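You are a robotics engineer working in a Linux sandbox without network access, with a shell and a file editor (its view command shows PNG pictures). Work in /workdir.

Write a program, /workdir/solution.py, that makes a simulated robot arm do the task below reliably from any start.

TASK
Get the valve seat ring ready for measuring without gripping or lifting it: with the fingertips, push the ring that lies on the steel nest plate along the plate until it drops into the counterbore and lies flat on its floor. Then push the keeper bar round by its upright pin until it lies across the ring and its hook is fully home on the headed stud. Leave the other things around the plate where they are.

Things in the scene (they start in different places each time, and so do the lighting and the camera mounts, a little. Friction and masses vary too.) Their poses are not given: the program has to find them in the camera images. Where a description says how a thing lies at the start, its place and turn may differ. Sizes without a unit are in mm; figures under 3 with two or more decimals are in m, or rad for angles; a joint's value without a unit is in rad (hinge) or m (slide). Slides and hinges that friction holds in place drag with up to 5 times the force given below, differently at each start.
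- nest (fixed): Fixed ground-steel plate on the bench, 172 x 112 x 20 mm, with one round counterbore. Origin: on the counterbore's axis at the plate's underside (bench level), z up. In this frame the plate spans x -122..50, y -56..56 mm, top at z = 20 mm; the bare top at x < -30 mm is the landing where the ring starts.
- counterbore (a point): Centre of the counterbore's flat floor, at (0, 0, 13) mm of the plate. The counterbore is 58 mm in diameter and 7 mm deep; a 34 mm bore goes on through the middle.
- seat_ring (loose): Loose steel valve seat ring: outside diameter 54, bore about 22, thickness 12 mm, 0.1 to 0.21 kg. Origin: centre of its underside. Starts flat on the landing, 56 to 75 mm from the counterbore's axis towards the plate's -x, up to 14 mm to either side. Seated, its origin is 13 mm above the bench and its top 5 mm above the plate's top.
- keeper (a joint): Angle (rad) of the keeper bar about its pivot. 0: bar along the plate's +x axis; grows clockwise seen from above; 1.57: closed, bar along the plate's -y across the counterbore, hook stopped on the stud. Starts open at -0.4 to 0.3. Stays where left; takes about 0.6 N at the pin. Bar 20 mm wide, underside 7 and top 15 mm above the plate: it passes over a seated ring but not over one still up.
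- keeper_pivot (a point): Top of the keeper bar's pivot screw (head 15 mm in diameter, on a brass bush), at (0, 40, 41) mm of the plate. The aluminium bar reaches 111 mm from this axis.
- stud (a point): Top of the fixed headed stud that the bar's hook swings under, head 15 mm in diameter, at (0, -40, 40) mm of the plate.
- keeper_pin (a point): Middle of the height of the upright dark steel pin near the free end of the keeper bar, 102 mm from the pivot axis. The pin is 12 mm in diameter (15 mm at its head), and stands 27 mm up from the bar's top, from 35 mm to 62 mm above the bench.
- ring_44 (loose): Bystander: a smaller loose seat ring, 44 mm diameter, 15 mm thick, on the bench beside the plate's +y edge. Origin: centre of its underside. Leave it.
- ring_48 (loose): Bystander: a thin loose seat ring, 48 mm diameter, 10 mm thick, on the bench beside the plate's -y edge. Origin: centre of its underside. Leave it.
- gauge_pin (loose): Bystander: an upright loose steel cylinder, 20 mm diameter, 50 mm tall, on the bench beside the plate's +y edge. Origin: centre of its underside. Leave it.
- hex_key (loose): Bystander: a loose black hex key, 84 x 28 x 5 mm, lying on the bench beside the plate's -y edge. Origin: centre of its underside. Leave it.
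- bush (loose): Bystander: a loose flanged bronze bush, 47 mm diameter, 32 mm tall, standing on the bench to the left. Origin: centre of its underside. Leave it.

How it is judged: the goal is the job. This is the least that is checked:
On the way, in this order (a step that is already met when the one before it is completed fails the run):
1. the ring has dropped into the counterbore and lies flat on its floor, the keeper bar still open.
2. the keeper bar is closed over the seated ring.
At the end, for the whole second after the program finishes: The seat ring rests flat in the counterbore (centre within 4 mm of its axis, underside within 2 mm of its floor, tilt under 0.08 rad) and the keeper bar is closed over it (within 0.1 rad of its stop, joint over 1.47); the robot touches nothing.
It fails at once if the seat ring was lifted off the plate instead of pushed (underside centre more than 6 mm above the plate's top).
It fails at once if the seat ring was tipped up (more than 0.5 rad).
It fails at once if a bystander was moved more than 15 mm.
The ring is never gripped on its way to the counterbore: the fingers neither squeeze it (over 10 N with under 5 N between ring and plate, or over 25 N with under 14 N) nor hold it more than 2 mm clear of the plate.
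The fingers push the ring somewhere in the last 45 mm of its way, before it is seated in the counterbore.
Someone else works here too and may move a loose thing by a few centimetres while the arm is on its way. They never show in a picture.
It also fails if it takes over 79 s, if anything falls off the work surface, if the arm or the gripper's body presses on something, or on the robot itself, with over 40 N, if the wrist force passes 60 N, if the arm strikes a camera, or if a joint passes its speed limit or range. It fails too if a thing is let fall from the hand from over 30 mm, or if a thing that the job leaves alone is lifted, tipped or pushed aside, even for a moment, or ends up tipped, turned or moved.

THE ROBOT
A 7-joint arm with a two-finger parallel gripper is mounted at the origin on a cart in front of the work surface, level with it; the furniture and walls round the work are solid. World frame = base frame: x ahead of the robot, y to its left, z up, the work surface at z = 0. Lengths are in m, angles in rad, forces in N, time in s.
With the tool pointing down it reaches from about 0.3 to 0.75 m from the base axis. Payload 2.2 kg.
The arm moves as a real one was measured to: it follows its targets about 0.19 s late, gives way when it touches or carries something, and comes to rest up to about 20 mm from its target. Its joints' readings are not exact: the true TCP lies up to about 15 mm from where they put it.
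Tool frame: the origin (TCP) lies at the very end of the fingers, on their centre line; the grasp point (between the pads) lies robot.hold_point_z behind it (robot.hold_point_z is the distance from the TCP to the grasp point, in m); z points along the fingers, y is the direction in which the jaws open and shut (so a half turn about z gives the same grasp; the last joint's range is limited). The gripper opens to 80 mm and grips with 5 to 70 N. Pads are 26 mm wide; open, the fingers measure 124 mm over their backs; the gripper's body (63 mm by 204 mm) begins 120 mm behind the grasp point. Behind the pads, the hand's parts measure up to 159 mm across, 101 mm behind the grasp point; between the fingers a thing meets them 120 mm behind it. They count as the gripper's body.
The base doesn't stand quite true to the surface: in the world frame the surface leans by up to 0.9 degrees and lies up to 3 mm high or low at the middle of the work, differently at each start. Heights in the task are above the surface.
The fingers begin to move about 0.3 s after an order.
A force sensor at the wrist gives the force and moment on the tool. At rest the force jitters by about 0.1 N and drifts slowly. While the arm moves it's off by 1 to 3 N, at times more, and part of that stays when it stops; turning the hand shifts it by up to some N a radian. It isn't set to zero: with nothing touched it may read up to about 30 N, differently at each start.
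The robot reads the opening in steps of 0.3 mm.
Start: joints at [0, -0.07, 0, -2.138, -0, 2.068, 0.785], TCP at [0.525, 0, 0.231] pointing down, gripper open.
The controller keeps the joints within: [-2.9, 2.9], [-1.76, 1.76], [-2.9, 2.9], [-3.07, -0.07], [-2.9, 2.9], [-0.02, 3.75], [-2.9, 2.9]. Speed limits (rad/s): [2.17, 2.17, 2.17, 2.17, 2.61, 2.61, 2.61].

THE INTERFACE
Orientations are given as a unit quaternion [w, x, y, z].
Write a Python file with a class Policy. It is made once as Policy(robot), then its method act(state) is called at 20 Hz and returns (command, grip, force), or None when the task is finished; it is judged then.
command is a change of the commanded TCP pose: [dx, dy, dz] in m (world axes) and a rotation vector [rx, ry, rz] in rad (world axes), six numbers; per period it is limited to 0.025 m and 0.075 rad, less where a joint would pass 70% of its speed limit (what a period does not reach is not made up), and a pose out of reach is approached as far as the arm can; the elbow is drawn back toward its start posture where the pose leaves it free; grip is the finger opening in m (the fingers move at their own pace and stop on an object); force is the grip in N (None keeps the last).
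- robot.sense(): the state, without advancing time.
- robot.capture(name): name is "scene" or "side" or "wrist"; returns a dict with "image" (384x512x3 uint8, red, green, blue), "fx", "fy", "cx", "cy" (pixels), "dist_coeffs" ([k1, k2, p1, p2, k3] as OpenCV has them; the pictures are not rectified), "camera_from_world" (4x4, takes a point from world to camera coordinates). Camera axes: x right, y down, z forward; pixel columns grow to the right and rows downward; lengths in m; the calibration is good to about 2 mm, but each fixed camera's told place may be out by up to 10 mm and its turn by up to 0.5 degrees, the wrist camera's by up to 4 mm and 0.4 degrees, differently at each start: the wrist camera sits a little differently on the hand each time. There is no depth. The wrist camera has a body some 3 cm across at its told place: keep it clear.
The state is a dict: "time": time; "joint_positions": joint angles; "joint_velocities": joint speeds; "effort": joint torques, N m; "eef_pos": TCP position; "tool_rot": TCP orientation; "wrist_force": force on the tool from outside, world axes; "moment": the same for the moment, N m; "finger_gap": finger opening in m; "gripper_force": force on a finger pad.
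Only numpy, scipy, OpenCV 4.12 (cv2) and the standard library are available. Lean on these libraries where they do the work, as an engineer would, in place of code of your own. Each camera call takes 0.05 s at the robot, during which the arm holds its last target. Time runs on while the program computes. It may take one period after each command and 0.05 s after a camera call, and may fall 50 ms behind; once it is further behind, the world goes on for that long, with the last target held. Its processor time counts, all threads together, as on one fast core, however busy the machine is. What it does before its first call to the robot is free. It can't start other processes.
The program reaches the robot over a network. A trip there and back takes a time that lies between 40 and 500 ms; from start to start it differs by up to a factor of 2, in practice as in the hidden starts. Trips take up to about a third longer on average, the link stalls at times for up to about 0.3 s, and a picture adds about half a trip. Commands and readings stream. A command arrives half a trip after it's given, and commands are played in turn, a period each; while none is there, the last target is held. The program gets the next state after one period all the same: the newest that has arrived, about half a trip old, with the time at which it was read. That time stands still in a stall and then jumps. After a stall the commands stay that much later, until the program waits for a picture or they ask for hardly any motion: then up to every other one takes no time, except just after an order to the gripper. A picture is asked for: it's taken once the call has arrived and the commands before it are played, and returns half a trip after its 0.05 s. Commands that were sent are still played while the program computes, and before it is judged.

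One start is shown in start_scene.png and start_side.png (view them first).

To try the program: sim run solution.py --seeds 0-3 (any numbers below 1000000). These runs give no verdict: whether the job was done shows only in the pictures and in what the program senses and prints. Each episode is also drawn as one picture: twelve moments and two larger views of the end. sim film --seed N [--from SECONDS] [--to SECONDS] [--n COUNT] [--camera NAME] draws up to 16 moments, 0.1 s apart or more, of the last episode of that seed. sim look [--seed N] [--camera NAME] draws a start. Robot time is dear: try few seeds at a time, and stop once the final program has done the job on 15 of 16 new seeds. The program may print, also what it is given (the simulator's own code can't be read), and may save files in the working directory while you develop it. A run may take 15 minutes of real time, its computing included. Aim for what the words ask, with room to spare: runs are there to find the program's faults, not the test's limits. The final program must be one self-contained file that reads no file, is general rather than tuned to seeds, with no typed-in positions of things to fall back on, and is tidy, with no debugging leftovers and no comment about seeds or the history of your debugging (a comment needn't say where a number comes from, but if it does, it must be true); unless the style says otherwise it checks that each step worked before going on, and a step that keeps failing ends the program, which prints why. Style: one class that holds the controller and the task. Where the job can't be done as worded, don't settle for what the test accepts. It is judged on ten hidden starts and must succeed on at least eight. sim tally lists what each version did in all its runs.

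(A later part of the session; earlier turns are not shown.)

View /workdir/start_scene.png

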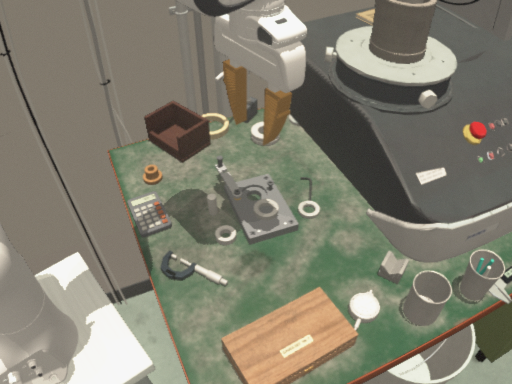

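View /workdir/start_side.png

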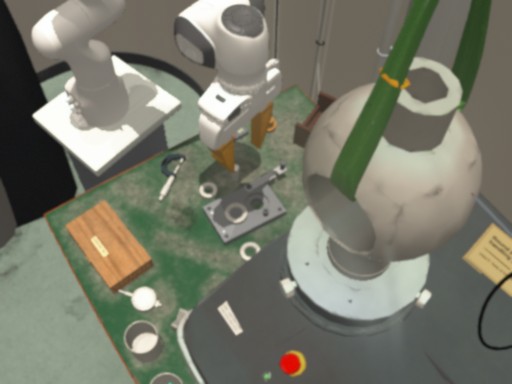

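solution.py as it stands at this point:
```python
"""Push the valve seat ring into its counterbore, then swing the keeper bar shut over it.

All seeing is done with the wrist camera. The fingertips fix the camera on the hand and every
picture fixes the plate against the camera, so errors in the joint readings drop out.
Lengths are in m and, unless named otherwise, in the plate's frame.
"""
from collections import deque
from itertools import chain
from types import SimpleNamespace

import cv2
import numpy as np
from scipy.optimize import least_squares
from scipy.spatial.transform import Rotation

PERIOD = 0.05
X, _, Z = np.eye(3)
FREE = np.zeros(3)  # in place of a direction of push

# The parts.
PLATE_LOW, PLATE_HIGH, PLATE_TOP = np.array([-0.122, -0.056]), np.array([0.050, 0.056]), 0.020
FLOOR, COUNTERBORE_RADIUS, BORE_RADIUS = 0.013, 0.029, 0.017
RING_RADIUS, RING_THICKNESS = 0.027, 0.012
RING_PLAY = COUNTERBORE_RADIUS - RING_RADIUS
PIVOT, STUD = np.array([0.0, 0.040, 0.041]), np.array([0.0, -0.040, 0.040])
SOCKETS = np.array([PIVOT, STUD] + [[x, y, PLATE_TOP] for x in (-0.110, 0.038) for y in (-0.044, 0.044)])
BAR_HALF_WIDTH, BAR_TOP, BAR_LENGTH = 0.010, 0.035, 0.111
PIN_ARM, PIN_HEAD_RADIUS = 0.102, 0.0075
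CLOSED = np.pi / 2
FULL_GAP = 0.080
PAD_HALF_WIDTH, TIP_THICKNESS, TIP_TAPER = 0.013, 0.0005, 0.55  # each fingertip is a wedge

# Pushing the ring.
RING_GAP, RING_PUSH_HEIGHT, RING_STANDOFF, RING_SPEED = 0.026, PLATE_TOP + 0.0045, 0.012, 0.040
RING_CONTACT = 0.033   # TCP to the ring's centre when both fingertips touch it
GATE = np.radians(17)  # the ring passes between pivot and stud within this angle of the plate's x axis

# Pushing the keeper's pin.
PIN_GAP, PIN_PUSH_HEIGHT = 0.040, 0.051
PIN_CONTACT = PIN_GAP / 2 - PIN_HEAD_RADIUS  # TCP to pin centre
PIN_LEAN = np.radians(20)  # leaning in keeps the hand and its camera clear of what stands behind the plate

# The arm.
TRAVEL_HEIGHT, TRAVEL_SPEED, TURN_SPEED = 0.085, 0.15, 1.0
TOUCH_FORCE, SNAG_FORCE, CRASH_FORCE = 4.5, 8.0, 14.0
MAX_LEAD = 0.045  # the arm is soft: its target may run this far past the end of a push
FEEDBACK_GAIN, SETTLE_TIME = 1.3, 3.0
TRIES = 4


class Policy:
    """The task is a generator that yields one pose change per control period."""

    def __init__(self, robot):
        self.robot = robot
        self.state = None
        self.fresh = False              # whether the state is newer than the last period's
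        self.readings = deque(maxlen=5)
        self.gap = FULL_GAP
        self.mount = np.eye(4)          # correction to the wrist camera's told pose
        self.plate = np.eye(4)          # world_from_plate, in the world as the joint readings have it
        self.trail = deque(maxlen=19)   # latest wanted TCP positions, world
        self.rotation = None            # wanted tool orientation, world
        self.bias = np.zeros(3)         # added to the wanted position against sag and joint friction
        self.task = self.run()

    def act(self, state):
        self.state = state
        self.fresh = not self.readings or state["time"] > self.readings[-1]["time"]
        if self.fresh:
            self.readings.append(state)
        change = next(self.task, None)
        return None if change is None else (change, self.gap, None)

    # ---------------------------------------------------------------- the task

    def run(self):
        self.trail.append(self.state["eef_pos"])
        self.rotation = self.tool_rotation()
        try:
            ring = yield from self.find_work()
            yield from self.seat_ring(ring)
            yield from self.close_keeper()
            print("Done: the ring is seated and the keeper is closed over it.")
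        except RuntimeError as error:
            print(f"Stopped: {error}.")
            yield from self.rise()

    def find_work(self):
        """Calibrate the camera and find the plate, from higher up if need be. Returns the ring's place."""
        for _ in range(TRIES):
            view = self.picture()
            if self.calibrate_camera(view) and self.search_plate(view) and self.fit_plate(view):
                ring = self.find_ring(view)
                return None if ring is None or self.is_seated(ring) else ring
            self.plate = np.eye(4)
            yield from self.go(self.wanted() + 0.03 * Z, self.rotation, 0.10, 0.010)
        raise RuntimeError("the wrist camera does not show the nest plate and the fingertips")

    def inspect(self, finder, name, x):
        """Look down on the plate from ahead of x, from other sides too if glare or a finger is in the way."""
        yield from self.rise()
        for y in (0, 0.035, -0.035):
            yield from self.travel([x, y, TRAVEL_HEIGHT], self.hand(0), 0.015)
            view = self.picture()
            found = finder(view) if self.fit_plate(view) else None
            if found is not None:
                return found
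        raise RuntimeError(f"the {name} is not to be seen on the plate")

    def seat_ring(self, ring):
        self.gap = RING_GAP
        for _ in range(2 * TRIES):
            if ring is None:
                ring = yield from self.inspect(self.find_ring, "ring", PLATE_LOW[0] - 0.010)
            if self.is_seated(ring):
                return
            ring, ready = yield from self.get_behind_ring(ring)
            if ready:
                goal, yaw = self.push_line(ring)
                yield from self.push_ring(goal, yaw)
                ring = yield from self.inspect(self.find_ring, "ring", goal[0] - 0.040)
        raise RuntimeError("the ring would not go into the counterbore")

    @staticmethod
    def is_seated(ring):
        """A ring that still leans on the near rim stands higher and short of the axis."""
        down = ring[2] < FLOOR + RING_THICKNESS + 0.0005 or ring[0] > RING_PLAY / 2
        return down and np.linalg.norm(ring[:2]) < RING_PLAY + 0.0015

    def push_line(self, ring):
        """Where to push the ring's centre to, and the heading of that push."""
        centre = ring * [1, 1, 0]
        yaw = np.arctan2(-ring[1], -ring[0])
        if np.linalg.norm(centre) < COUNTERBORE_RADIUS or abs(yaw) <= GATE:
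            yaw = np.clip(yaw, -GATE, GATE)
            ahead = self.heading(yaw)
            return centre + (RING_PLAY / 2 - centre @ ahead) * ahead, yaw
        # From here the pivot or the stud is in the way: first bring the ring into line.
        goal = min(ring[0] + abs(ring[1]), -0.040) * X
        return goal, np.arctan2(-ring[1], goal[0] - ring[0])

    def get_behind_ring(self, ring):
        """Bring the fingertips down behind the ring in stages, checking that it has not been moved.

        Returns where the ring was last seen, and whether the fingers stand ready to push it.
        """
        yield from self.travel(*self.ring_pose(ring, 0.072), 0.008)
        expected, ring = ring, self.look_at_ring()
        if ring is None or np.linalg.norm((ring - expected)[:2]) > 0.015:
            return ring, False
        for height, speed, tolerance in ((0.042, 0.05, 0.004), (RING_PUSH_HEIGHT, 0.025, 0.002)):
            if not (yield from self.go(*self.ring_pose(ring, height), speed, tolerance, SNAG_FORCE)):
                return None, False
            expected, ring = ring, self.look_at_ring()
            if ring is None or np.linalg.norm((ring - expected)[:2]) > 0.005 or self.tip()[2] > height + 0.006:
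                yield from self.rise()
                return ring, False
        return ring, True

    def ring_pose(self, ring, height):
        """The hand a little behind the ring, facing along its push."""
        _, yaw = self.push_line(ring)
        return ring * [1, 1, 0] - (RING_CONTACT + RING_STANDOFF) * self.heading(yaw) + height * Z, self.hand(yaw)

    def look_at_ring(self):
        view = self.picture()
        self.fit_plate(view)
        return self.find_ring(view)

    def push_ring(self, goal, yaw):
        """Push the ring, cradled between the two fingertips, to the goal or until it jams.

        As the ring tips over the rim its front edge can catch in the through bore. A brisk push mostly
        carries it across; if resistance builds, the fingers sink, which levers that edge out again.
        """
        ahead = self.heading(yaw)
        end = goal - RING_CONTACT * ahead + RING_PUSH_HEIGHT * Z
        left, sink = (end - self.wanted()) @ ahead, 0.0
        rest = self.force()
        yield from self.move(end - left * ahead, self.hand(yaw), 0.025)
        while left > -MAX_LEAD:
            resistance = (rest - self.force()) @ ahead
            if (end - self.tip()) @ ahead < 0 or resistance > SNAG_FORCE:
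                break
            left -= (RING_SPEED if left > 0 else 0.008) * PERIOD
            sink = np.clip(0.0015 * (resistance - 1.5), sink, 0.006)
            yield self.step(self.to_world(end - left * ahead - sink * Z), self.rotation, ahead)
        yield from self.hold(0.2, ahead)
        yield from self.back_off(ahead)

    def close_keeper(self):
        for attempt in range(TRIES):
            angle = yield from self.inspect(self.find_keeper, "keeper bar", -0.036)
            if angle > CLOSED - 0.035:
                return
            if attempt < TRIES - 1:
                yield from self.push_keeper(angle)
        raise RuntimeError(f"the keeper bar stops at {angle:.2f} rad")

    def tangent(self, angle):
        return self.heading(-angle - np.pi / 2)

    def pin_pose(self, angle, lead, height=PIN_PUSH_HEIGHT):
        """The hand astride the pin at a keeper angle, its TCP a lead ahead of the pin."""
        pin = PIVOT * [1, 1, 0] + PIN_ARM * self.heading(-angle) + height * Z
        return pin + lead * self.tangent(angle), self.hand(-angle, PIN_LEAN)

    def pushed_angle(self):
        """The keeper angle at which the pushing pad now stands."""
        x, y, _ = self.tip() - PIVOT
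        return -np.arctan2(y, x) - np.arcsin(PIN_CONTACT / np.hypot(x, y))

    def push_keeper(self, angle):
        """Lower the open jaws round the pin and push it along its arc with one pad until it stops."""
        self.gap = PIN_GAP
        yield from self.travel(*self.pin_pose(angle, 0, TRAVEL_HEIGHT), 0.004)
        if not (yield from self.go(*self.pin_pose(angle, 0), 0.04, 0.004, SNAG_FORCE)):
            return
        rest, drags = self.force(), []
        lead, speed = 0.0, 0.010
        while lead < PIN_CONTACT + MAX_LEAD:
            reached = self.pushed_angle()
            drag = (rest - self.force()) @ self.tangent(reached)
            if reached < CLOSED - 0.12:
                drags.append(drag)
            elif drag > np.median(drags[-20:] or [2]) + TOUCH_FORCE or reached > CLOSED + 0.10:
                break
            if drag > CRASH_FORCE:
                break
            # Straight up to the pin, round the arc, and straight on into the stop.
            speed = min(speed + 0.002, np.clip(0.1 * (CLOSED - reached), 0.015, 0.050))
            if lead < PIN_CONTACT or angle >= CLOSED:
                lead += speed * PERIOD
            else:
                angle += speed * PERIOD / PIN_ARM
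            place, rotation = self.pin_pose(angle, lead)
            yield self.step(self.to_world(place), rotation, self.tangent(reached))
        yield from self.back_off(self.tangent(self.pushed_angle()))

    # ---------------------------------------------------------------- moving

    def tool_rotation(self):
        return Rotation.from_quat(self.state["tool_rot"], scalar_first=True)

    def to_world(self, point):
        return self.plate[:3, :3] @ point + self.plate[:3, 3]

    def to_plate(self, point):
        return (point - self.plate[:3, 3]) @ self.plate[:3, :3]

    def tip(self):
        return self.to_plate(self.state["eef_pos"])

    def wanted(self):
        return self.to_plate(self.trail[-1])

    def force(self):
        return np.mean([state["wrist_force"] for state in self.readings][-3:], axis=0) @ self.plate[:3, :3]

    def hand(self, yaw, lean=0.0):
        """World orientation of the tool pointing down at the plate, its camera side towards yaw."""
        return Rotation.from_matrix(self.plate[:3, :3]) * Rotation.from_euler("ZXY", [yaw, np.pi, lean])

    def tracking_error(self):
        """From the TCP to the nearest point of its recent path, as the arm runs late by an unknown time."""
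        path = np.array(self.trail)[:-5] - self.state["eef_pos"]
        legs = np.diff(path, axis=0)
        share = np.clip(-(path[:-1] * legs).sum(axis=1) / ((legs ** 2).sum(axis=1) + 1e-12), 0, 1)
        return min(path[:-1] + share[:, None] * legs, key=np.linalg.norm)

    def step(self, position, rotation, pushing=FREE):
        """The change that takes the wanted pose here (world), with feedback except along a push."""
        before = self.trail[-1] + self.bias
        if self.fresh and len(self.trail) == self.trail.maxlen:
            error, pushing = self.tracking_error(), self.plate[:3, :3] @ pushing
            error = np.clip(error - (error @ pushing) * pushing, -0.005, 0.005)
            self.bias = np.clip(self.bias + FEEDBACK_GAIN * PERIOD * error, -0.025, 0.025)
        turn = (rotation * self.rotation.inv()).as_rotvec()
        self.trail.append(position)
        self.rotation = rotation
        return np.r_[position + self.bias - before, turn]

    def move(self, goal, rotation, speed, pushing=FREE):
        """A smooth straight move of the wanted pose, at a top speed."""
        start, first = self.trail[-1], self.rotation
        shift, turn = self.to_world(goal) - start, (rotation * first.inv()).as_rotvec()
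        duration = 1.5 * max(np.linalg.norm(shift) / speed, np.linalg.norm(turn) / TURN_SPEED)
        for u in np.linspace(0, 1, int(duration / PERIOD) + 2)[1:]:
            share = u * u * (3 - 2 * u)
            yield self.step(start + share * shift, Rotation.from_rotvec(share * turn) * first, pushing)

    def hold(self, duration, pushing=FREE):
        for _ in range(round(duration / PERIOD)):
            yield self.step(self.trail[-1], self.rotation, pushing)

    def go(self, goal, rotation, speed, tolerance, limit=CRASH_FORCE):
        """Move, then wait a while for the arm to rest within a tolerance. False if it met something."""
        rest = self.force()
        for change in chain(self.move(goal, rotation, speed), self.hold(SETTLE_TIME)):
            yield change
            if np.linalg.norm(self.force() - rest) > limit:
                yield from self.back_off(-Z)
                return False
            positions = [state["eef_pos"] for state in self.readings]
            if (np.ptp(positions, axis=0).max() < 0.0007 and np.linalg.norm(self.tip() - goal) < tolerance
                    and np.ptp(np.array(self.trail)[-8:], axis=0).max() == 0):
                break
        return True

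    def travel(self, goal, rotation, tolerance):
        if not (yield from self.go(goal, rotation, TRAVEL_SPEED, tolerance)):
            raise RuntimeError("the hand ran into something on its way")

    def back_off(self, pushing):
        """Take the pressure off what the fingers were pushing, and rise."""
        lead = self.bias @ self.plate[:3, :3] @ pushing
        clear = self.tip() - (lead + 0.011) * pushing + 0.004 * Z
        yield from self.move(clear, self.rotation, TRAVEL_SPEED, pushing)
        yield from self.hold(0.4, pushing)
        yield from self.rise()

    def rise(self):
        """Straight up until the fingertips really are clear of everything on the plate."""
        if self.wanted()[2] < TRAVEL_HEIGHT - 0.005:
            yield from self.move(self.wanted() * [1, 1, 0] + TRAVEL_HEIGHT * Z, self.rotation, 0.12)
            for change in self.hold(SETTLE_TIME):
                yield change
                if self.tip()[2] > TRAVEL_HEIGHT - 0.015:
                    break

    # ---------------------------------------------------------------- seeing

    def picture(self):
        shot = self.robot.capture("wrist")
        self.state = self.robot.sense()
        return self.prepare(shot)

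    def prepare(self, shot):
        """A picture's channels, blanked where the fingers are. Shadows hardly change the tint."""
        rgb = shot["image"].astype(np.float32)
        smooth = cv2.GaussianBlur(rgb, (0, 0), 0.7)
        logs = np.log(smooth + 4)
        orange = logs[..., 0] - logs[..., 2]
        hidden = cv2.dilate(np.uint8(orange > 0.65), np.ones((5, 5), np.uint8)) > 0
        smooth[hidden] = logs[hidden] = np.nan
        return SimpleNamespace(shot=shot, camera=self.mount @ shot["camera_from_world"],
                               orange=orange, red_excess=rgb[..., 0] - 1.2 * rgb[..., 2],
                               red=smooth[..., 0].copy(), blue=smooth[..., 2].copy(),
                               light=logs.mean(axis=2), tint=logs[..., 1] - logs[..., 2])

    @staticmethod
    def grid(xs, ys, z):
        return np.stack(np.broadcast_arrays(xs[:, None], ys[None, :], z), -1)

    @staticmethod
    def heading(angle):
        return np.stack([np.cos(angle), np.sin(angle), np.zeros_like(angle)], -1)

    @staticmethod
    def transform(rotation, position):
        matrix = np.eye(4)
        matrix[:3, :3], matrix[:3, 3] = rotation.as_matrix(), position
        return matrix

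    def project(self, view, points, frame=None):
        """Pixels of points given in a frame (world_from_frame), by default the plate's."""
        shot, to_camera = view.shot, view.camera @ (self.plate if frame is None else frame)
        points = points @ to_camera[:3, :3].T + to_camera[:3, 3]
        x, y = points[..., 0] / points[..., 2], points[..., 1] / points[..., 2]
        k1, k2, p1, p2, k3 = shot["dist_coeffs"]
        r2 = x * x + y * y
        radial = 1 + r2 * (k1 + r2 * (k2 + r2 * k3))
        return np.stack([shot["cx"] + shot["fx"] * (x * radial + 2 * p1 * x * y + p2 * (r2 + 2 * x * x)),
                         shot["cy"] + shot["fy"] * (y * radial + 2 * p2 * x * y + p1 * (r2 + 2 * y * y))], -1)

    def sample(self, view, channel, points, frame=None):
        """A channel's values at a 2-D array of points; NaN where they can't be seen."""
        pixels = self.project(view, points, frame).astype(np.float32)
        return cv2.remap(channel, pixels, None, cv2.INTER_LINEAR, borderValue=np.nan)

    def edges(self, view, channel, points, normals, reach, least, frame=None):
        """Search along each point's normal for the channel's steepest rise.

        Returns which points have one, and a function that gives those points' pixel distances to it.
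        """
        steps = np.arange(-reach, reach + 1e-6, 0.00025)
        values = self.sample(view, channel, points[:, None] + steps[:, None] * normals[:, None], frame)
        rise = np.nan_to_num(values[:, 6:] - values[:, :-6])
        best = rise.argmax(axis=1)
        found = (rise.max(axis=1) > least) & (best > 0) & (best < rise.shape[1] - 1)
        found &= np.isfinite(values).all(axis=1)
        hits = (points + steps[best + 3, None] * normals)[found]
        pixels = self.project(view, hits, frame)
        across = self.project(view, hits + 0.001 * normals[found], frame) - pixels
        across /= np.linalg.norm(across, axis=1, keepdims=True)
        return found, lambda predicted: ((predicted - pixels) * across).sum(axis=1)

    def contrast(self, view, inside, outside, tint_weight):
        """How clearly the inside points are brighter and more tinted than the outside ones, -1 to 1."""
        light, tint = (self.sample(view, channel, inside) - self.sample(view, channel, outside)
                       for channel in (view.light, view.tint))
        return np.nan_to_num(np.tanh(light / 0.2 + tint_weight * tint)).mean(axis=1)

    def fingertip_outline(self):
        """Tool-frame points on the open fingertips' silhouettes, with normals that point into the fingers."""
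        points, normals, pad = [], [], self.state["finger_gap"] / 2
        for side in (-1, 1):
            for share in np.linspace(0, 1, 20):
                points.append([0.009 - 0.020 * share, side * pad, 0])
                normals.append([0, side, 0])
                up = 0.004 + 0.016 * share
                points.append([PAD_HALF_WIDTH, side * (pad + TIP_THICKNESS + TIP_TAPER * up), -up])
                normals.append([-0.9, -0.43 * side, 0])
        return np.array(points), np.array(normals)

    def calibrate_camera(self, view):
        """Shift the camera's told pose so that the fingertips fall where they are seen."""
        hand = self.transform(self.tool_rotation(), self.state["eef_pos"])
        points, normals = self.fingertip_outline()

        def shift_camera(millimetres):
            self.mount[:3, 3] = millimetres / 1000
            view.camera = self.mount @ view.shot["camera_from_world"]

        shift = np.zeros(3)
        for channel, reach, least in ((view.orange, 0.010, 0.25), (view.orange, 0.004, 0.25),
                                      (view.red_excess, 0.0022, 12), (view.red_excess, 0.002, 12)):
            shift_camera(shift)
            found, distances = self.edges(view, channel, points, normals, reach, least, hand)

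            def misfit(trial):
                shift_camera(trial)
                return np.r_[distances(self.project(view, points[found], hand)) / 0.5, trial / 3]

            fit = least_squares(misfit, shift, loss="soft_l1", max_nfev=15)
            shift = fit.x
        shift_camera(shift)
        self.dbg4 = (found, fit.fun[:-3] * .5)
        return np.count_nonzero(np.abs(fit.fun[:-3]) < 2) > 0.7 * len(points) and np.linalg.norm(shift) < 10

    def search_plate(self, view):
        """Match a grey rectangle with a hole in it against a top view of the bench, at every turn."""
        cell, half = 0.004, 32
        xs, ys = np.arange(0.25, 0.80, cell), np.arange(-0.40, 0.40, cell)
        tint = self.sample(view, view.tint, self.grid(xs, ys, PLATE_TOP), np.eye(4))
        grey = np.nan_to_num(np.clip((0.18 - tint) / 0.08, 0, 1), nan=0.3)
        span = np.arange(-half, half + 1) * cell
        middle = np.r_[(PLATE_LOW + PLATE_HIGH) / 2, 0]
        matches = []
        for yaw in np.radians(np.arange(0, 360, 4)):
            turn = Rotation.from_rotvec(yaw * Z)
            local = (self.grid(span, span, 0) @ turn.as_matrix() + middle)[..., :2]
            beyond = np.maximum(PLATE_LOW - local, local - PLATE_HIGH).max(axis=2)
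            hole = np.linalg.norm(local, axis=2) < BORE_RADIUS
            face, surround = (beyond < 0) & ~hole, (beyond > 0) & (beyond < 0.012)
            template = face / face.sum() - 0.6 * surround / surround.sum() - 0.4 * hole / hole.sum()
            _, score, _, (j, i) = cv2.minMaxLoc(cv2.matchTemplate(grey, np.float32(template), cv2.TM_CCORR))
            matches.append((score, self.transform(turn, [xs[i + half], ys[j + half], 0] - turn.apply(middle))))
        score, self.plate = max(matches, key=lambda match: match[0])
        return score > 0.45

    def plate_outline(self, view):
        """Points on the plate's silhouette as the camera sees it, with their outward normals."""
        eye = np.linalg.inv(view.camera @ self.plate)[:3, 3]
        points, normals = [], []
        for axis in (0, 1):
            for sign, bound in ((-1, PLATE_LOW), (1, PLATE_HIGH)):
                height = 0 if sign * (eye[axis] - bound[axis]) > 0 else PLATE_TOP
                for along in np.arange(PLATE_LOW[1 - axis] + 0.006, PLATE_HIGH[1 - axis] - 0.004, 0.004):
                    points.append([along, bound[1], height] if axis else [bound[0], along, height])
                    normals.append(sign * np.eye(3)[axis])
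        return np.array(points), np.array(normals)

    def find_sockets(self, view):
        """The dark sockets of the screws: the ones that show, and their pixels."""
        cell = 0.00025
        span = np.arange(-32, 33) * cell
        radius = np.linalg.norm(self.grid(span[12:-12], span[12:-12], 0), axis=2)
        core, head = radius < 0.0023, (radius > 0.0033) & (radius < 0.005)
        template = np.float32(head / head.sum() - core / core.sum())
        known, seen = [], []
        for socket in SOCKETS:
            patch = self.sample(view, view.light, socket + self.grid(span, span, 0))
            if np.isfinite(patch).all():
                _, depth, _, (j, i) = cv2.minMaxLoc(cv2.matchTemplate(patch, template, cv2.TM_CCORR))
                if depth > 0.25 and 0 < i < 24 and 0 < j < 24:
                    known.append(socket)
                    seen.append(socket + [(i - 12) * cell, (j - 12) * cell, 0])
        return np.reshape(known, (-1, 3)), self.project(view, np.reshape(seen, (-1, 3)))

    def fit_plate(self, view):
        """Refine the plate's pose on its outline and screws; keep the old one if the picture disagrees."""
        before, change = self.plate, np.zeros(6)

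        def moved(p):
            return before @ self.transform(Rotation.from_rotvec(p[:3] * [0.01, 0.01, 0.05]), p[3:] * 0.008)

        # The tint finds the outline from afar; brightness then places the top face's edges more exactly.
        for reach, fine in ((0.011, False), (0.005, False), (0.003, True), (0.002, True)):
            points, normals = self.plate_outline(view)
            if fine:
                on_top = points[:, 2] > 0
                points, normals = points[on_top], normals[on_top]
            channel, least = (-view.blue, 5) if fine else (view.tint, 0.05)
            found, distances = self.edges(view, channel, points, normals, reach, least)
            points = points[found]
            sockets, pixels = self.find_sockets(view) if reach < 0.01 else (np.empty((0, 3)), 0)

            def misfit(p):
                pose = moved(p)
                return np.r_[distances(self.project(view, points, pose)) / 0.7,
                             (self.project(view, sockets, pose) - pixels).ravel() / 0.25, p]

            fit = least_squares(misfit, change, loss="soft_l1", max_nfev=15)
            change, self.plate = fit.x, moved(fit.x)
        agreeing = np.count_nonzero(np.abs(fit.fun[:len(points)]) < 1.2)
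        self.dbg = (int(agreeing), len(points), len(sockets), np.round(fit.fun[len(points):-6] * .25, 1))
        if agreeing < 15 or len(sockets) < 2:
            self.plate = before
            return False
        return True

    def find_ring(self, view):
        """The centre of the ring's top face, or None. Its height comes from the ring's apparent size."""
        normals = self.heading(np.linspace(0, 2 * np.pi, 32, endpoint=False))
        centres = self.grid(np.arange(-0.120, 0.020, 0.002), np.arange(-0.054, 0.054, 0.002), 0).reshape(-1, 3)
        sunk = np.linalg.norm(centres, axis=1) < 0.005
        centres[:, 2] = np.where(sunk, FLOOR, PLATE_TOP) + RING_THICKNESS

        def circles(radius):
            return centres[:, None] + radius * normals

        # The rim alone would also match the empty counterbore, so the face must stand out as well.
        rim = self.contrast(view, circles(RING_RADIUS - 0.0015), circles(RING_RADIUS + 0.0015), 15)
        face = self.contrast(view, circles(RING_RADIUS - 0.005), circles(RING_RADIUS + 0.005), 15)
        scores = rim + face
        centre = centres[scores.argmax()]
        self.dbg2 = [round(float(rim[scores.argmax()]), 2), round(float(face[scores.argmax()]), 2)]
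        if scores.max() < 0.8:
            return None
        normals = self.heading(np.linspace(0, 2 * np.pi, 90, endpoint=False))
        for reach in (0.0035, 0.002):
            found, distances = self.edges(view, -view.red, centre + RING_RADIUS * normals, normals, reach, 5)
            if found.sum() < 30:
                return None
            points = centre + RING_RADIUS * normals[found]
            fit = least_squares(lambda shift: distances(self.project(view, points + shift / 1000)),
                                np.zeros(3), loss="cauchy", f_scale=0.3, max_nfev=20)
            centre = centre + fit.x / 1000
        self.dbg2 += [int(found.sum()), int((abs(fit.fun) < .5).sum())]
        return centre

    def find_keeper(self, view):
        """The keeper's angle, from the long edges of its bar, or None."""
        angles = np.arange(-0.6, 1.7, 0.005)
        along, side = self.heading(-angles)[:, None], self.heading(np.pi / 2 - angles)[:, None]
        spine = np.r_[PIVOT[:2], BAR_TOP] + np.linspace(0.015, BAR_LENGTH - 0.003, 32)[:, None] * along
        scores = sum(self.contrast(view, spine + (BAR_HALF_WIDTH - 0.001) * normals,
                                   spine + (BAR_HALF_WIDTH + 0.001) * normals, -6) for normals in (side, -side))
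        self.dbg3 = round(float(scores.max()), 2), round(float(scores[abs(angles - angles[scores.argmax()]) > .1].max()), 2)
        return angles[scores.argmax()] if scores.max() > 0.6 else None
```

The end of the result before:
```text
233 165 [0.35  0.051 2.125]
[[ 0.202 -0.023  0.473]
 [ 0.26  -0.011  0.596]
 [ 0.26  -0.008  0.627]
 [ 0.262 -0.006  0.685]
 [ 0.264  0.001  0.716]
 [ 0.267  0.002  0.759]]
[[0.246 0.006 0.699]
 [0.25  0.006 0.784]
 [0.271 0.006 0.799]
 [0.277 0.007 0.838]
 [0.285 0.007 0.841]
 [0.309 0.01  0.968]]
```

```bash
cd /workdir; cat > edit.py <<'E'
import re
s=open('solution.py').read()
def rep(a,b):
    global s
    assert s.count(a)==1,a
    s=s.replace(a,b)
rep('''                ring = self.find_ring(view)
                return None if ring is None or self.is_seated(ring) else ring
''','''                return self.find_ring(view)
''')
a=s.index('        for _ in range(2 * TRIES):'); b=s.index('    @staticmethod\n    def is_seated')
s=s[:a]+'''        for _ in range(TRIES + 2):
            if ring is None or self.is_seated(ring):
                # Only a view of the whole plate can tell that the ring is home and not behind a finger.
                ring = yield from self.inspect(self.find_ring, "ring", WHOLE_PLATE_VIEW)
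                if self.is_seated(ring):
                    return
            ring, ready = yield from self.get_behind_ring(ring)
            if ready:
                yield from self.push_ring(*self.push_line(ring))
                ring = None
        raise RuntimeError("the ring would not go into the counterbore")

'''+s[b:]
a=s.index('        # From here the pivot or the stud is in the way'); b=s.index('    def get_behind_ring')
s=s[:a]+'''        # The pivot or the stud is in the way: first push the ring just past it, nearly onto the x axis.
        side = np.sign(ring[1])
        to_post = (PIVOT if side > 0 else STUD)[:2] - ring[:2]
        swerve = np.arcsin(min(1, POST_CLEARANCE / np.linalg.norm(to_post)))
        yaw = np.arctan2(to_post[1], to_post[0]) - side * swerve
        return centre + (abs(ring[1]) - 0.006) / abs(np.sin(yaw)) * self.heading(yaw), yaw

'''+s[b:]
rep('''GATE = np.radians(17)  # the ring passes between pivot and stud within this angle of the plate's x axis
''','''GATE = np.radians(17)  # the ring passes between pivot and stud within this angle of the plate's x axis
POST_CLEARANCE = 0.0395  # kept between the ring's centre and the pivot or stud on any other line
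''')
rep('''TRIES = 4
''','''WHOLE_PLATE_VIEW, KEEPER_VIEW = -0.105, -0.036  # the TCP's x for a look from the travel height
TRIES, LAST_MOVE_TIME = 4, 74.0
''')
rep('"keeper bar", -0.036)','"keeper bar", KEEPER_VIEW)')
rep('''    def travel(self, goal, rotation, tolerance):
''','''    def travel(self, goal, rotation, tolerance):
        if self.state["time"] > LAST_MOVE_TIME:
            raise RuntimeError("the time is up")
''')
rep('''        As the ring tips over the rim its front edge can catch in the through bore. A brisk push mostly
        carries it across; if resistance builds, the fingers sink, which levers that edge out again.
''','''        As the ring tips over the rim its front edge can catch in the through bore. If resistance
        builds, the fingers sink: that presses the ring's rear down and levers the front out again.
''')
rep('tint_weight * tint))','np.maximum(tint_weight * tint, -0.3)))')
rep('if scores.max() < 0.8:','if scores.max() < 0.9:')
rep('''        # The rim alone would also match the empty counterbore, so the face must stand out as well.
''','''        # The empty counterbore has a dark rim too; the ring beats it by the brightness of its face.
''')
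s=re.sub(r'\n +self\.dbg[^\n]*','',s)
open('solution.py','w').write(s)
E
python3 edit.py; cat solution.py; awk 'length>115' solution.py
```

```text
"""Push the valve seat ring into its counterbore, then swing the keeper bar shut over it.

All seeing is done with the wrist camera. The fingertips fix the camera on the hand and every
picture fixes the plate against the camera, so errors in the joint readings drop out.
Lengths are in m and, unless named otherwise, in the plate's frame.
"""
from collections import deque
from itertools import chain
from types import SimpleNamespace

import cv2
import numpy as np
from scipy.optimize import least_squares
from scipy.spatial.transform import Rotation

PERIOD = 0.05
X, _, Z = np.eye(3)
FREE = np.zeros(3)  # in place of a direction of push

# The parts.
PLATE_LOW, PLATE_HIGH, PLATE_TOP = np.array([-0.122, -0.056]), np.array([0.050, 0.056]), 0.020
FLOOR, COUNTERBORE_RADIUS, BORE_RADIUS = 0.013, 0.029, 0.017
RING_RADIUS, RING_THICKNESS = 0.027, 0.012
RING_PLAY = COUNTERBORE_RADIUS - RING_RADIUS
PIVOT, STUD = np.array([0.0, 0.040, 0.041]), np.array([0.0, -0.040, 0.040])
SOCKETS = np.array([PIVOT, STUD] + [[x, y, PLATE_TOP] for x in (-0.110, 0.038) for y in (-0.044, 0.044)])
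BAR_HALF_WIDTH, BAR_TOP, BAR_LENGTH = 0.010, 0.035, 0.111
PIN_ARM, PIN_HEAD_RADIUS = 0.102, 0.0075
CLOSED = np.pi / 2
FULL_GAP = 0.080
PAD_HALF_WIDTH, TIP_THICKNESS, TIP_TAPER = 0.013, 0.0005, 0.55  # each fingertip is a wedge

# Pushing the ring.
RING_GAP, RING_PUSH_HEIGHT, RING_STANDOFF, RING_SPEED = 0.026, PLATE_TOP + 0.0045, 0.012, 0.040
RING_CONTACT = 0.033   # TCP to the ring's centre when both fingertips touch it
GATE = np.radians(17)  # the ring passes between pivot and stud within this angle of the plate's x axis
POST_CLEARANCE = 0.0395  # kept between the ring's centre and the pivot or stud on any other line

# Pushing the keeper's pin.
PIN_GAP, PIN_PUSH_HEIGHT = 0.040, 0.051
PIN_CONTACT = PIN_GAP / 2 - PIN_HEAD_RADIUS  # TCP to pin centre
PIN_LEAN = np.radians(20)  # leaning in keeps the hand and its camera clear of what stands behind the plate

# The arm.
TRAVEL_HEIGHT, TRAVEL_SPEED, TURN_SPEED = 0.085, 0.15, 1.0
TOUCH_FORCE, SNAG_FORCE, CRASH_FORCE = 4.5, 8.0, 14.0
MAX_LEAD = 0.045  # the arm is soft: its target may run this far past the end of a push
FEEDBACK_GAIN, SETTLE_TIME = 1.3, 3.0
WHOLE_PLATE_VIEW, KEEPER_VIEW = -0.105, -0.036  # the TCP's x for a look from the travel height
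TRIES, LAST_MOVE_TIME = 4, 74.0


class Policy:
    """The task is a generator that yields one pose change per control period."""

    def __init__(self, robot):
        self.robot = robot
        self.state = None
        self.fresh = False              # whether the state is newer than the last period's
        self.readings = deque(maxlen=5)
        self.gap = FULL_GAP
        self.mount = np.eye(4)          # correction to the wrist camera's told pose
        self.plate = np.eye(4)          # world_from_plate, in the world as the joint readings have it
        self.trail = deque(maxlen=19)   # latest wanted TCP positions, world
        self.rotation = None            # wanted tool orientation, world
        self.bias = np.zeros(3)         # added to the wanted position against sag and joint friction
        self.task = self.run()

    def act(self, state):
        self.state = state
        self.fresh = not self.readings or state["time"] > self.readings[-1]["time"]
        if self.fresh:
            self.readings.append(state)
        change = next(self.task, None)
        return None if change is None else (change, self.gap, None)

    # ---------------------------------------------------------------- the task

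    def run(self):
        self.trail.append(self.state["eef_pos"])
        self.rotation = self.tool_rotation()
        try:
            ring = yield from self.find_work()
            yield from self.seat_ring(ring)
            yield from self.close_keeper()
            print("Done: the ring is seated and the keeper is closed over it.")
        except RuntimeError as error:
            print(f"Stopped: {error}.")
            yield from self.rise()

    def find_work(self):
        """Calibrate the camera and find the plate, from higher up if need be. Returns the ring's place."""
        for _ in range(TRIES):
            view = self.picture()
            if self.calibrate_camera(view) and self.search_plate(view) and self.fit_plate(view):
                return self.find_ring(view)
            self.plate = np.eye(4)
            yield from self.go(self.wanted() + 0.03 * Z, self.rotation, 0.10, 0.010)
        raise RuntimeError("the wrist camera does not show the nest plate and the fingertips")

    def inspect(self, finder, name, x):
        """Look down on the plate from ahead of x, from other sides too if glare or a finger is in the way."""
        yield from self.rise()
        for y in (0, 0.035, -0.035):
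            yield from self.travel([x, y, TRAVEL_HEIGHT], self.hand(0), 0.015)
            view = self.picture()
            found = finder(view) if self.fit_plate(view) else None
            if found is not None:
                return found
        raise RuntimeError(f"the {name} is not to be seen on the plate")

    def seat_ring(self, ring):
        self.gap = RING_GAP
        for _ in range(TRIES + 2):
            if ring is None or self.is_seated(ring):
                # Only a view of the whole plate can tell that the ring is home and not behind a finger.
                ring = yield from self.inspect(self.find_ring, "ring", WHOLE_PLATE_VIEW)
                if self.is_seated(ring):
                    return
            ring, ready = yield from self.get_behind_ring(ring)
            if ready:
                yield from self.push_ring(*self.push_line(ring))
                ring = None
        raise RuntimeError("the ring would not go into the counterbore")

    @staticmethod
    def is_seated(ring):
        """A ring that still leans on the near rim stands higher and short of the axis."""
        down = ring[2] < FLOOR + RING_THICKNESS + 0.0005 or ring[0] > RING_PLAY / 2
        return down and np.linalg.norm(ring[:2]) < RING_PLAY + 0.0015

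    def push_line(self, ring):
        """Where to push the ring's centre to, and the heading of that push."""
        centre = ring * [1, 1, 0]
        yaw = np.arctan2(-ring[1], -ring[0])
        if np.linalg.norm(centre) < COUNTERBORE_RADIUS or abs(yaw) <= GATE:
            yaw = np.clip(yaw, -GATE, GATE)
            ahead = self.heading(yaw)
            return centre + (RING_PLAY / 2 - centre @ ahead) * ahead, yaw
        # The pivot or the stud is in the way: first push the ring just past it, nearly onto the x axis.
        side = np.sign(ring[1])
        to_post = (PIVOT if side > 0 else STUD)[:2] - ring[:2]
        swerve = np.arcsin(min(1, POST_CLEARANCE / np.linalg.norm(to_post)))
        yaw = np.arctan2(to_post[1], to_post[0]) - side * swerve
        return centre + (abs(ring[1]) - 0.006) / abs(np.sin(yaw)) * self.heading(yaw), yaw

    def get_behind_ring(self, ring):
        """Bring the fingertips down behind the ring in stages, checking that it has not been moved.

        Returns where the ring was last seen, and whether the fingers stand ready to push it.
        """
        yield from self.travel(*self.ring_pose(ring, 0.072), 0.008)
        expected, ring = ring, self.look_at_ring()
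        if ring is None or np.linalg.norm((ring - expected)[:2]) > 0.015:
            return ring, False
        for height, speed, tolerance in ((0.042, 0.05, 0.004), (RING_PUSH_HEIGHT, 0.025, 0.002)):
            if not (yield from self.go(*self.ring_pose(ring, height), speed, tolerance, SNAG_FORCE)):
                return None, False
            expected, ring = ring, self.look_at_ring()
            if ring is None or np.linalg.norm((ring - expected)[:2]) > 0.005 or self.tip()[2] > height + 0.006:
                yield from self.rise()
                return ring, False
        return ring, True

    def ring_pose(self, ring, height):
        """The hand a little behind the ring, facing along its push."""
        _, yaw = self.push_line(ring)
        return ring * [1, 1, 0] - (RING_CONTACT + RING_STANDOFF) * self.heading(yaw) + height * Z, self.hand(yaw)

    def look_at_ring(self):
        view = self.picture()
        self.fit_plate(view)
        return self.find_ring(view)

    def push_ring(self, goal, yaw):
        """Push the ring, cradled between the two fingertips, to the goal or until it jams.

        As the ring tips over the rim its front edge can catch in the through bore. If resistance
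        builds, the fingers sink: that presses the ring's rear down and levers the front out again.
        """
        ahead = self.heading(yaw)
        end = goal - RING_CONTACT * ahead + RING_PUSH_HEIGHT * Z
        left, sink = (end - self.wanted()) @ ahead, 0.0
        rest = self.force()
        yield from self.move(end - left * ahead, self.hand(yaw), 0.025)
        while left > -MAX_LEAD:
            resistance = (rest - self.force()) @ ahead
            if (end - self.tip()) @ ahead < 0 or resistance > SNAG_FORCE:
                break
            left -= (RING_SPEED if left > 0 else 0.008) * PERIOD
            sink = np.clip(0.0015 * (resistance - 1.5), sink, 0.006)
            yield self.step(self.to_world(end - left * ahead - sink * Z), self.rotation, ahead)
        yield from self.hold(0.2, ahead)
        yield from self.back_off(ahead)

    def close_keeper(self):
        for attempt in range(TRIES):
            angle = yield from self.inspect(self.find_keeper, "keeper bar", KEEPER_VIEW)
            if angle > CLOSED - 0.035:
                return
            if attempt < TRIES - 1:
                yield from self.push_keeper(angle)
        raise RuntimeError(f"the keeper bar stops at {angle:.2f} rad")

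    def tangent(self, angle):
        return self.heading(-angle - np.pi / 2)

    def pin_pose(self, angle, lead, height=PIN_PUSH_HEIGHT):
        """The hand astride the pin at a keeper angle, its TCP a lead ahead of the pin."""
        pin = PIVOT * [1, 1, 0] + PIN_ARM * self.heading(-angle) + height * Z
        return pin + lead * self.tangent(angle), self.hand(-angle, PIN_LEAN)

    def pushed_angle(self):
        """The keeper angle at which the pushing pad now stands."""
        x, y, _ = self.tip() - PIVOT
        return -np.arctan2(y, x) - np.arcsin(PIN_CONTACT / np.hypot(x, y))

    def push_keeper(self, angle):
        """Lower the open jaws round the pin and push it along its arc with one pad until it stops."""
        self.gap = PIN_GAP
        yield from self.travel(*self.pin_pose(angle, 0, TRAVEL_HEIGHT), 0.004)
        if not (yield from self.go(*self.pin_pose(angle, 0), 0.04, 0.004, SNAG_FORCE)):
            return
        rest, drags = self.force(), []
        lead, speed = 0.0, 0.010
        while lead < PIN_CONTACT + MAX_LEAD:
            reached = self.pushed_angle()
            drag = (rest - self.force()) @ self.tangent(reached)
            if reached < CLOSED - 0.12:
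                drags.append(drag)
            elif drag > np.median(drags[-20:] or [2]) + TOUCH_FORCE or reached > CLOSED + 0.10:
                break
            if drag > CRASH_FORCE:
                break
            # Straight up to the pin, round the arc, and straight on into the stop.
            speed = min(speed + 0.002, np.clip(0.1 * (CLOSED - reached), 0.015, 0.050))
            if lead < PIN_CONTACT or angle >= CLOSED:
                lead += speed * PERIOD
            else:
                angle += speed * PERIOD / PIN_ARM
            place, rotation = self.pin_pose(angle, lead)
            yield self.step(self.to_world(place), rotation, self.tangent(reached))
        yield from self.back_off(self.tangent(self.pushed_angle()))

    # ---------------------------------------------------------------- moving

    def tool_rotation(self):
        return Rotation.from_quat(self.state["tool_rot"], scalar_first=True)

    def to_world(self, point):
        return self.plate[:3, :3] @ point + self.plate[:3, 3]

    def to_plate(self, point):
        return (point - self.plate[:3, 3]) @ self.plate[:3, :3]

    def tip(self):
        return self.to_plate(self.state["eef_pos"])

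    def wanted(self):
        return self.to_plate(self.trail[-1])

    def force(self):
        return np.mean([state["wrist_force"] for state in self.readings][-3:], axis=0) @ self.plate[:3, :3]

    def hand(self, yaw, lean=0.0):
        """World orientation of the tool pointing down at the plate, its camera side towards yaw."""
        return Rotation.from_matrix(self.plate[:3, :3]) * Rotation.from_euler("ZXY", [yaw, np.pi, lean])

    def tracking_error(self):
        """From the TCP to the nearest point of its recent path, as the arm runs late by an unknown time."""
        path = np.array(self.trail)[:-5] - self.state["eef_pos"]
        legs = np.diff(path, axis=0)
        share = np.clip(-(path[:-1] * legs).sum(axis=1) / ((legs ** 2).sum(axis=1) + 1e-12), 0, 1)
        return min(path[:-1] + share[:, None] * legs, key=np.linalg.norm)

    def step(self, position, rotation, pushing=FREE):
        """The change that takes the wanted pose here (world), with feedback except along a push."""
        before = self.trail[-1] + self.bias
        if self.fresh and len(self.trail) == self.trail.maxlen:
            error, pushing = self.tracking_error(), self.plate[:3, :3] @ pushing
            error = np.clip(error - (error @ pushing) * pushing, -0.005, 0.005)
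            self.bias = np.clip(self.bias + FEEDBACK_GAIN * PERIOD * error, -0.025, 0.025)
        turn = (rotation * self.rotation.inv()).as_rotvec()
        self.trail.append(position)
        self.rotation = rotation
        return np.r_[position + self.bias - before, turn]

    def move(self, goal, rotation, speed, pushing=FREE):
        """A smooth straight move of the wanted pose, at a top speed."""
        start, first = self.trail[-1], self.rotation
        shift, turn = self.to_world(goal) - start, (rotation * first.inv()).as_rotvec()
        duration = 1.5 * max(np.linalg.norm(shift) / speed, np.linalg.norm(turn) / TURN_SPEED)
        for u in np.linspace(0, 1, int(duration / PERIOD) + 2)[1:]:
            share = u * u * (3 - 2 * u)
            yield self.step(start + share * shift, Rotation.from_rotvec(share * turn) * first, pushing)

    def hold(self, duration, pushing=FREE):
        for _ in range(round(duration / PERIOD)):
            yield self.step(self.trail[-1], self.rotation, pushing)

    def go(self, goal, rotation, speed, tolerance, limit=CRASH_FORCE):
        """Move, then wait a while for the arm to rest within a tolerance. False if it met something."""
        rest = self.force()
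        for change in chain(self.move(goal, rotation, speed), self.hold(SETTLE_TIME)):
            yield change
            if np.linalg.norm(self.force() - rest) > limit:
                yield from self.back_off(-Z)
                return False
            positions = [state["eef_pos"] for state in self.readings]
            if (np.ptp(positions, axis=0).max() < 0.0007 and np.linalg.norm(self.tip() - goal) < tolerance
                    and np.ptp(np.array(self.trail)[-8:], axis=0).max() == 0):
                break
        return True

    def travel(self, goal, rotation, tolerance):
        if self.state["time"] > LAST_MOVE_TIME:
            raise RuntimeError("the time is up")
        if not (yield from self.go(goal, rotation, TRAVEL_SPEED, tolerance)):
            raise RuntimeError("the hand ran into something on its way")

    def back_off(self, pushing):
        """Take the pressure off what the fingers were pushing, and rise."""
        lead = self.bias @ self.plate[:3, :3] @ pushing
        clear = self.tip() - (lead + 0.011) * pushing + 0.004 * Z
        yield from self.move(clear, self.rotation, TRAVEL_SPEED, pushing)
        yield from self.hold(0.4, pushing)
        yield from self.rise()

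    def rise(self):
        """Straight up until the fingertips really are clear of everything on the plate."""
        if self.wanted()[2] < TRAVEL_HEIGHT - 0.005:
            yield from self.move(self.wanted() * [1, 1, 0] + TRAVEL_HEIGHT * Z, self.rotation, 0.12)
            for change in self.hold(SETTLE_TIME):
                yield change
                if self.tip()[2] > TRAVEL_HEIGHT - 0.015:
                    break

    # ---------------------------------------------------------------- seeing

    def picture(self):
        shot = self.robot.capture("wrist")
        self.state = self.robot.sense()
        return self.prepare(shot)

    def prepare(self, shot):
        """A picture's channels, blanked where the fingers are. Shadows hardly change the tint."""
        rgb = shot["image"].astype(np.float32)
        smooth = cv2.GaussianBlur(rgb, (0, 0), 0.7)
        logs = np.log(smooth + 4)
        orange = logs[..., 0] - logs[..., 2]
        hidden = cv2.dilate(np.uint8(orange > 0.65), np.ones((5, 5), np.uint8)) > 0
        smooth[hidden] = logs[hidden] = np.nan
        return SimpleNamespace(shot=shot, camera=self.mount @ shot["camera_from_world"],
                               orange=orange, red_excess=rgb[..., 0] - 1.2 * rgb[..., 2],
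                               red=smooth[..., 0].copy(), blue=smooth[..., 2].copy(),
                               light=logs.mean(axis=2), tint=logs[..., 1] - logs[..., 2])

    @staticmethod
    def grid(xs, ys, z):
        return np.stack(np.broadcast_arrays(xs[:, None], ys[None, :], z), -1)

    @staticmethod
    def heading(angle):
        return np.stack([np.cos(angle), np.sin(angle), np.zeros_like(angle)], -1)

    @staticmethod
    def transform(rotation, position):
        matrix = np.eye(4)
        matrix[:3, :3], matrix[:3, 3] = rotation.as_matrix(), position
        return matrix

    def project(self, view, points, frame=None):
        """Pixels of points given in a frame (world_from_frame), by default the plate's."""
        shot, to_camera = view.shot, view.camera @ (self.plate if frame is None else frame)
        points = points @ to_camera[:3, :3].T + to_camera[:3, 3]
        x, y = points[..., 0] / points[..., 2], points[..., 1] / points[..., 2]
        k1, k2, p1, p2, k3 = shot["dist_coeffs"]
        r2 = x * x + y * y
        radial = 1 + r2 * (k1 + r2 * (k2 + r2 * k3))
        return np.stack([shot["cx"] + shot["fx"] * (x * radial + 2 * p1 * x * y + p2 * (r2 + 2 * x * x)),
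                         shot["cy"] + shot["fy"] * (y * radial + 2 * p2 * x * y + p1 * (r2 + 2 * y * y))], -1)

    def sample(self, view, channel, points, frame=None):
        """A channel's values at a 2-D array of points; NaN where they can't be seen."""
        pixels = self.project(view, points, frame).astype(np.float32)
        return cv2.remap(channel, pixels, None, cv2.INTER_LINEAR, borderValue=np.nan)

    def edges(self, view, channel, points, normals, reach, least, frame=None):
        """Search along each point's normal for the channel's steepest rise.

        Returns which points have one, and a function that gives those points' pixel distances to it.
        """
        steps = np.arange(-reach, reach + 1e-6, 0.00025)
        values = self.sample(view, channel, points[:, None] + steps[:, None] * normals[:, None], frame)
        rise = np.nan_to_num(values[:, 6:] - values[:, :-6])
        best = rise.argmax(axis=1)
        found = (rise.max(axis=1) > least) & (best > 0) & (best < rise.shape[1] - 1)
        found &= np.isfinite(values).all(axis=1)
        hits = (points + steps[best + 3, None] * normals)[found]
        pixels = self.project(view, hits, frame)
        across = self.project(view, hits + 0.001 * normals[found], frame) - pixels
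        across /= np.linalg.norm(across, axis=1, keepdims=True)
        return found, lambda predicted: ((predicted - pixels) * across).sum(axis=1)

    def contrast(self, view, inside, outside, tint_weight):
        """How clearly the inside points are brighter and more tinted than the outside ones, -1 to 1."""
        light, tint = (self.sample(view, channel, inside) - self.sample(view, channel, outside)
                       for channel in (view.light, view.tint))
        return np.nan_to_num(np.tanh(light / 0.2 + np.maximum(tint_weight * tint, -0.3))).mean(axis=1)

    def fingertip_outline(self):
        """Tool-frame points on the open fingertips' silhouettes, with normals that point into the fingers."""
        points, normals, pad = [], [], self.state["finger_gap"] / 2
        for side in (-1, 1):
            for share in np.linspace(0, 1, 20):
                points.append([0.009 - 0.020 * share, side * pad, 0])
                normals.append([0, side, 0])
                up = 0.004 + 0.016 * share
                points.append([PAD_HALF_WIDTH, side * (pad + TIP_THICKNESS + TIP_TAPER * up), -up])
                normals.append([-0.9, -0.43 * side, 0])
        return np.array(points), np.array(normals)

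    def calibrate_camera(self, view):
        """Shift the camera's told pose so that the fingertips fall where they are seen."""
        hand = self.transform(self.tool_rotation(), self.state["eef_pos"])
        points, normals = self.fingertip_outline()

        def shift_camera(millimetres):
            self.mount[:3, 3] = millimetres / 1000
            view.camera = self.mount @ view.shot["camera_from_world"]

        shift = np.zeros(3)
        for channel, reach, least in ((view.orange, 0.010, 0.25), (view.orange, 0.004, 0.25),
                                      (view.red_excess, 0.0022, 12), (view.red_excess, 0.002, 12)):
            shift_camera(shift)
            found, distances = self.edges(view, channel, points, normals, reach, least, hand)

            def misfit(trial):
                shift_camera(trial)
                return np.r_[distances(self.project(view, points[found], hand)) / 0.5, trial / 3]

            fit = least_squares(misfit, shift, loss="soft_l1", max_nfev=15)
            shift = fit.x
        shift_camera(shift)
        return np.count_nonzero(np.abs(fit.fun[:-3]) < 2) > 0.7 * len(points) and np.linalg.norm(shift) < 10

    def search_plate(self, view):
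        """Match a grey rectangle with a hole in it against a top view of the bench, at every turn."""
        cell, half = 0.004, 32
        xs, ys = np.arange(0.25, 0.80, cell), np.arange(-0.40, 0.40, cell)
        tint = self.sample(view, view.tint, self.grid(xs, ys, PLATE_TOP), np.eye(4))
        grey = np.nan_to_num(np.clip((0.18 - tint) / 0.08, 0, 1), nan=0.3)
        span = np.arange(-half, half + 1) * cell
        middle = np.r_[(PLATE_LOW + PLATE_HIGH) / 2, 0]
        matches = []
        for yaw in np.radians(np.arange(0, 360, 4)):
            turn = Rotation.from_rotvec(yaw * Z)
            local = (self.grid(span, span, 0) @ turn.as_matrix() + middle)[..., :2]
            beyond = np.maximum(PLATE_LOW - local, local - PLATE_HIGH).max(axis=2)
            hole = np.linalg.norm(local, axis=2) < BORE_RADIUS
            face, surround = (beyond < 0) & ~hole, (beyond > 0) & (beyond < 0.012)
            template = face / face.sum() - 0.6 * surround / surround.sum() - 0.4 * hole / hole.sum()
            _, score, _, (j, i) = cv2.minMaxLoc(cv2.matchTemplate(grey, np.float32(template), cv2.TM_CCORR))
            matches.append((score, self.transform(turn, [xs[i + half], ys[j + half], 0] - turn.apply(middle))))
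        score, self.plate = max(matches, key=lambda match: match[0])
        return score > 0.45

    def plate_outline(self, view):
        """Points on the plate's silhouette as the camera sees it, with their outward normals."""
        eye = np.linalg.inv(view.camera @ self.plate)[:3, 3]
        points, normals = [], []
        for axis in (0, 1):
            for sign, bound in ((-1, PLATE_LOW), (1, PLATE_HIGH)):
                height = 0 if sign * (eye[axis] - bound[axis]) > 0 else PLATE_TOP
                for along in np.arange(PLATE_LOW[1 - axis] + 0.006, PLATE_HIGH[1 - axis] - 0.004, 0.004):
                    points.append([along, bound[1], height] if axis else [bound[0], along, height])
                    normals.append(sign * np.eye(3)[axis])
        return np.array(points), np.array(normals)

    def find_sockets(self, view):
        """The dark sockets of the screws: the ones that show, and their pixels."""
        cell = 0.00025
        span = np.arange(-32, 33) * cell
        radius = np.linalg.norm(self.grid(span[12:-12], span[12:-12], 0), axis=2)
        core, head = radius < 0.0023, (radius > 0.0033) & (radius < 0.005)
        template = np.float32(head / head.sum() - core / core.sum())
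        known, seen = [], []
        for socket in SOCKETS:
            patch = self.sample(view, view.light, socket + self.grid(span, span, 0))
            if np.isfinite(patch).all():
                _, depth, _, (j, i) = cv2.minMaxLoc(cv2.matchTemplate(patch, template, cv2.TM_CCORR))
                if depth > 0.25 and 0 < i < 24 and 0 < j < 24:
                    known.append(socket)
                    seen.append(socket + [(i - 12) * cell, (j - 12) * cell, 0])
        return np.reshape(known, (-1, 3)), self.project(view, np.reshape(seen, (-1, 3)))

    def fit_plate(self, view):
        """Refine the plate's pose on its outline and screws; keep the old one if the picture disagrees."""
        before, change = self.plate, np.zeros(6)

        def moved(p):
            return before @ self.transform(Rotation.from_rotvec(p[:3] * [0.01, 0.01, 0.05]), p[3:] * 0.008)

        # The tint finds the outline from afar; brightness then places the top face's edges more exactly.
        for reach, fine in ((0.011, False), (0.005, False), (0.003, True), (0.002, True)):
            points, normals = self.plate_outline(view)
            if fine:
                on_top = points[:, 2] > 0
                points, normals = points[on_top], normals[on_top]
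            channel, least = (-view.blue, 5) if fine else (view.tint, 0.05)
            found, distances = self.edges(view, channel, points, normals, reach, least)
            points = points[found]
            sockets, pixels = self.find_sockets(view) if reach < 0.01 else (np.empty((0, 3)), 0)

            def misfit(p):
                pose = moved(p)
                return np.r_[distances(self.project(view, points, pose)) / 0.7,
                             (self.project(view, sockets, pose) - pixels).ravel() / 0.25, p]

            fit = least_squares(misfit, change, loss="soft_l1", max_nfev=15)
            change, self.plate = fit.x, moved(fit.x)
        agreeing = np.count_nonzero(np.abs(fit.fun[:len(points)]) < 1.2)
        if agreeing < 15 or len(sockets) < 2:
            self.plate = before
            return False
        return True

    def find_ring(self, view):
        """The centre of the ring's top face, or None. Its height comes from the ring's apparent size."""
        normals = self.heading(np.linspace(0, 2 * np.pi, 32, endpoint=False))
        centres = self.grid(np.arange(-0.120, 0.020, 0.002), np.arange(-0.054, 0.054, 0.002), 0).reshape(-1, 3)
        sunk = np.linalg.norm(centres, axis=1) < 0.005
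        centres[:, 2] = np.where(sunk, FLOOR, PLATE_TOP) + RING_THICKNESS

        def circles(radius):
            return centres[:, None] + radius * normals

        # The empty counterbore has a dark rim too; the ring beats it by the brightness of its face.
        rim = self.contrast(view, circles(RING_RADIUS - 0.0015), circles(RING_RADIUS + 0.0015), 15)
        face = self.contrast(view, circles(RING_RADIUS - 0.005), circles(RING_RADIUS + 0.005), 15)
        scores = rim + face
        centre = centres[scores.argmax()]
        if scores.max() < 0.9:
            return None
        normals = self.heading(np.linspace(0, 2 * np.pi, 90, endpoint=False))
        for reach in (0.0035, 0.002):
            found, distances = self.edges(view, -view.red, centre + RING_RADIUS * normals, normals, reach, 5)
            if found.sum() < 30:
                return None
            points = centre + RING_RADIUS * normals[found]
            fit = least_squares(lambda shift: distances(self.project(view, points + shift / 1000)),
                                np.zeros(3), loss="cauchy", f_scale=0.3, max_nfev=20)
            centre = centre + fit.x / 1000
        return centre

    def find_keeper(self, view):
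        """The keeper's angle, from the long edges of its bar, or None."""
        angles = np.arange(-0.6, 1.7, 0.005)
        along, side = self.heading(-angles)[:, None], self.heading(np.pi / 2 - angles)[:, None]
        spine = np.r_[PIVOT[:2], BAR_TOP] + np.linspace(0.015, BAR_LENGTH - 0.003, 32)[:, None] * along
        scores = sum(self.contrast(view, spine + (BAR_HALF_WIDTH - 0.001) * normals,
                                   spine + (BAR_HALF_WIDTH + 0.001) * normals, -6) for normals in (side, -side))
        return angles[scores.argmax()] if scores.max() > 0.6 else None
```

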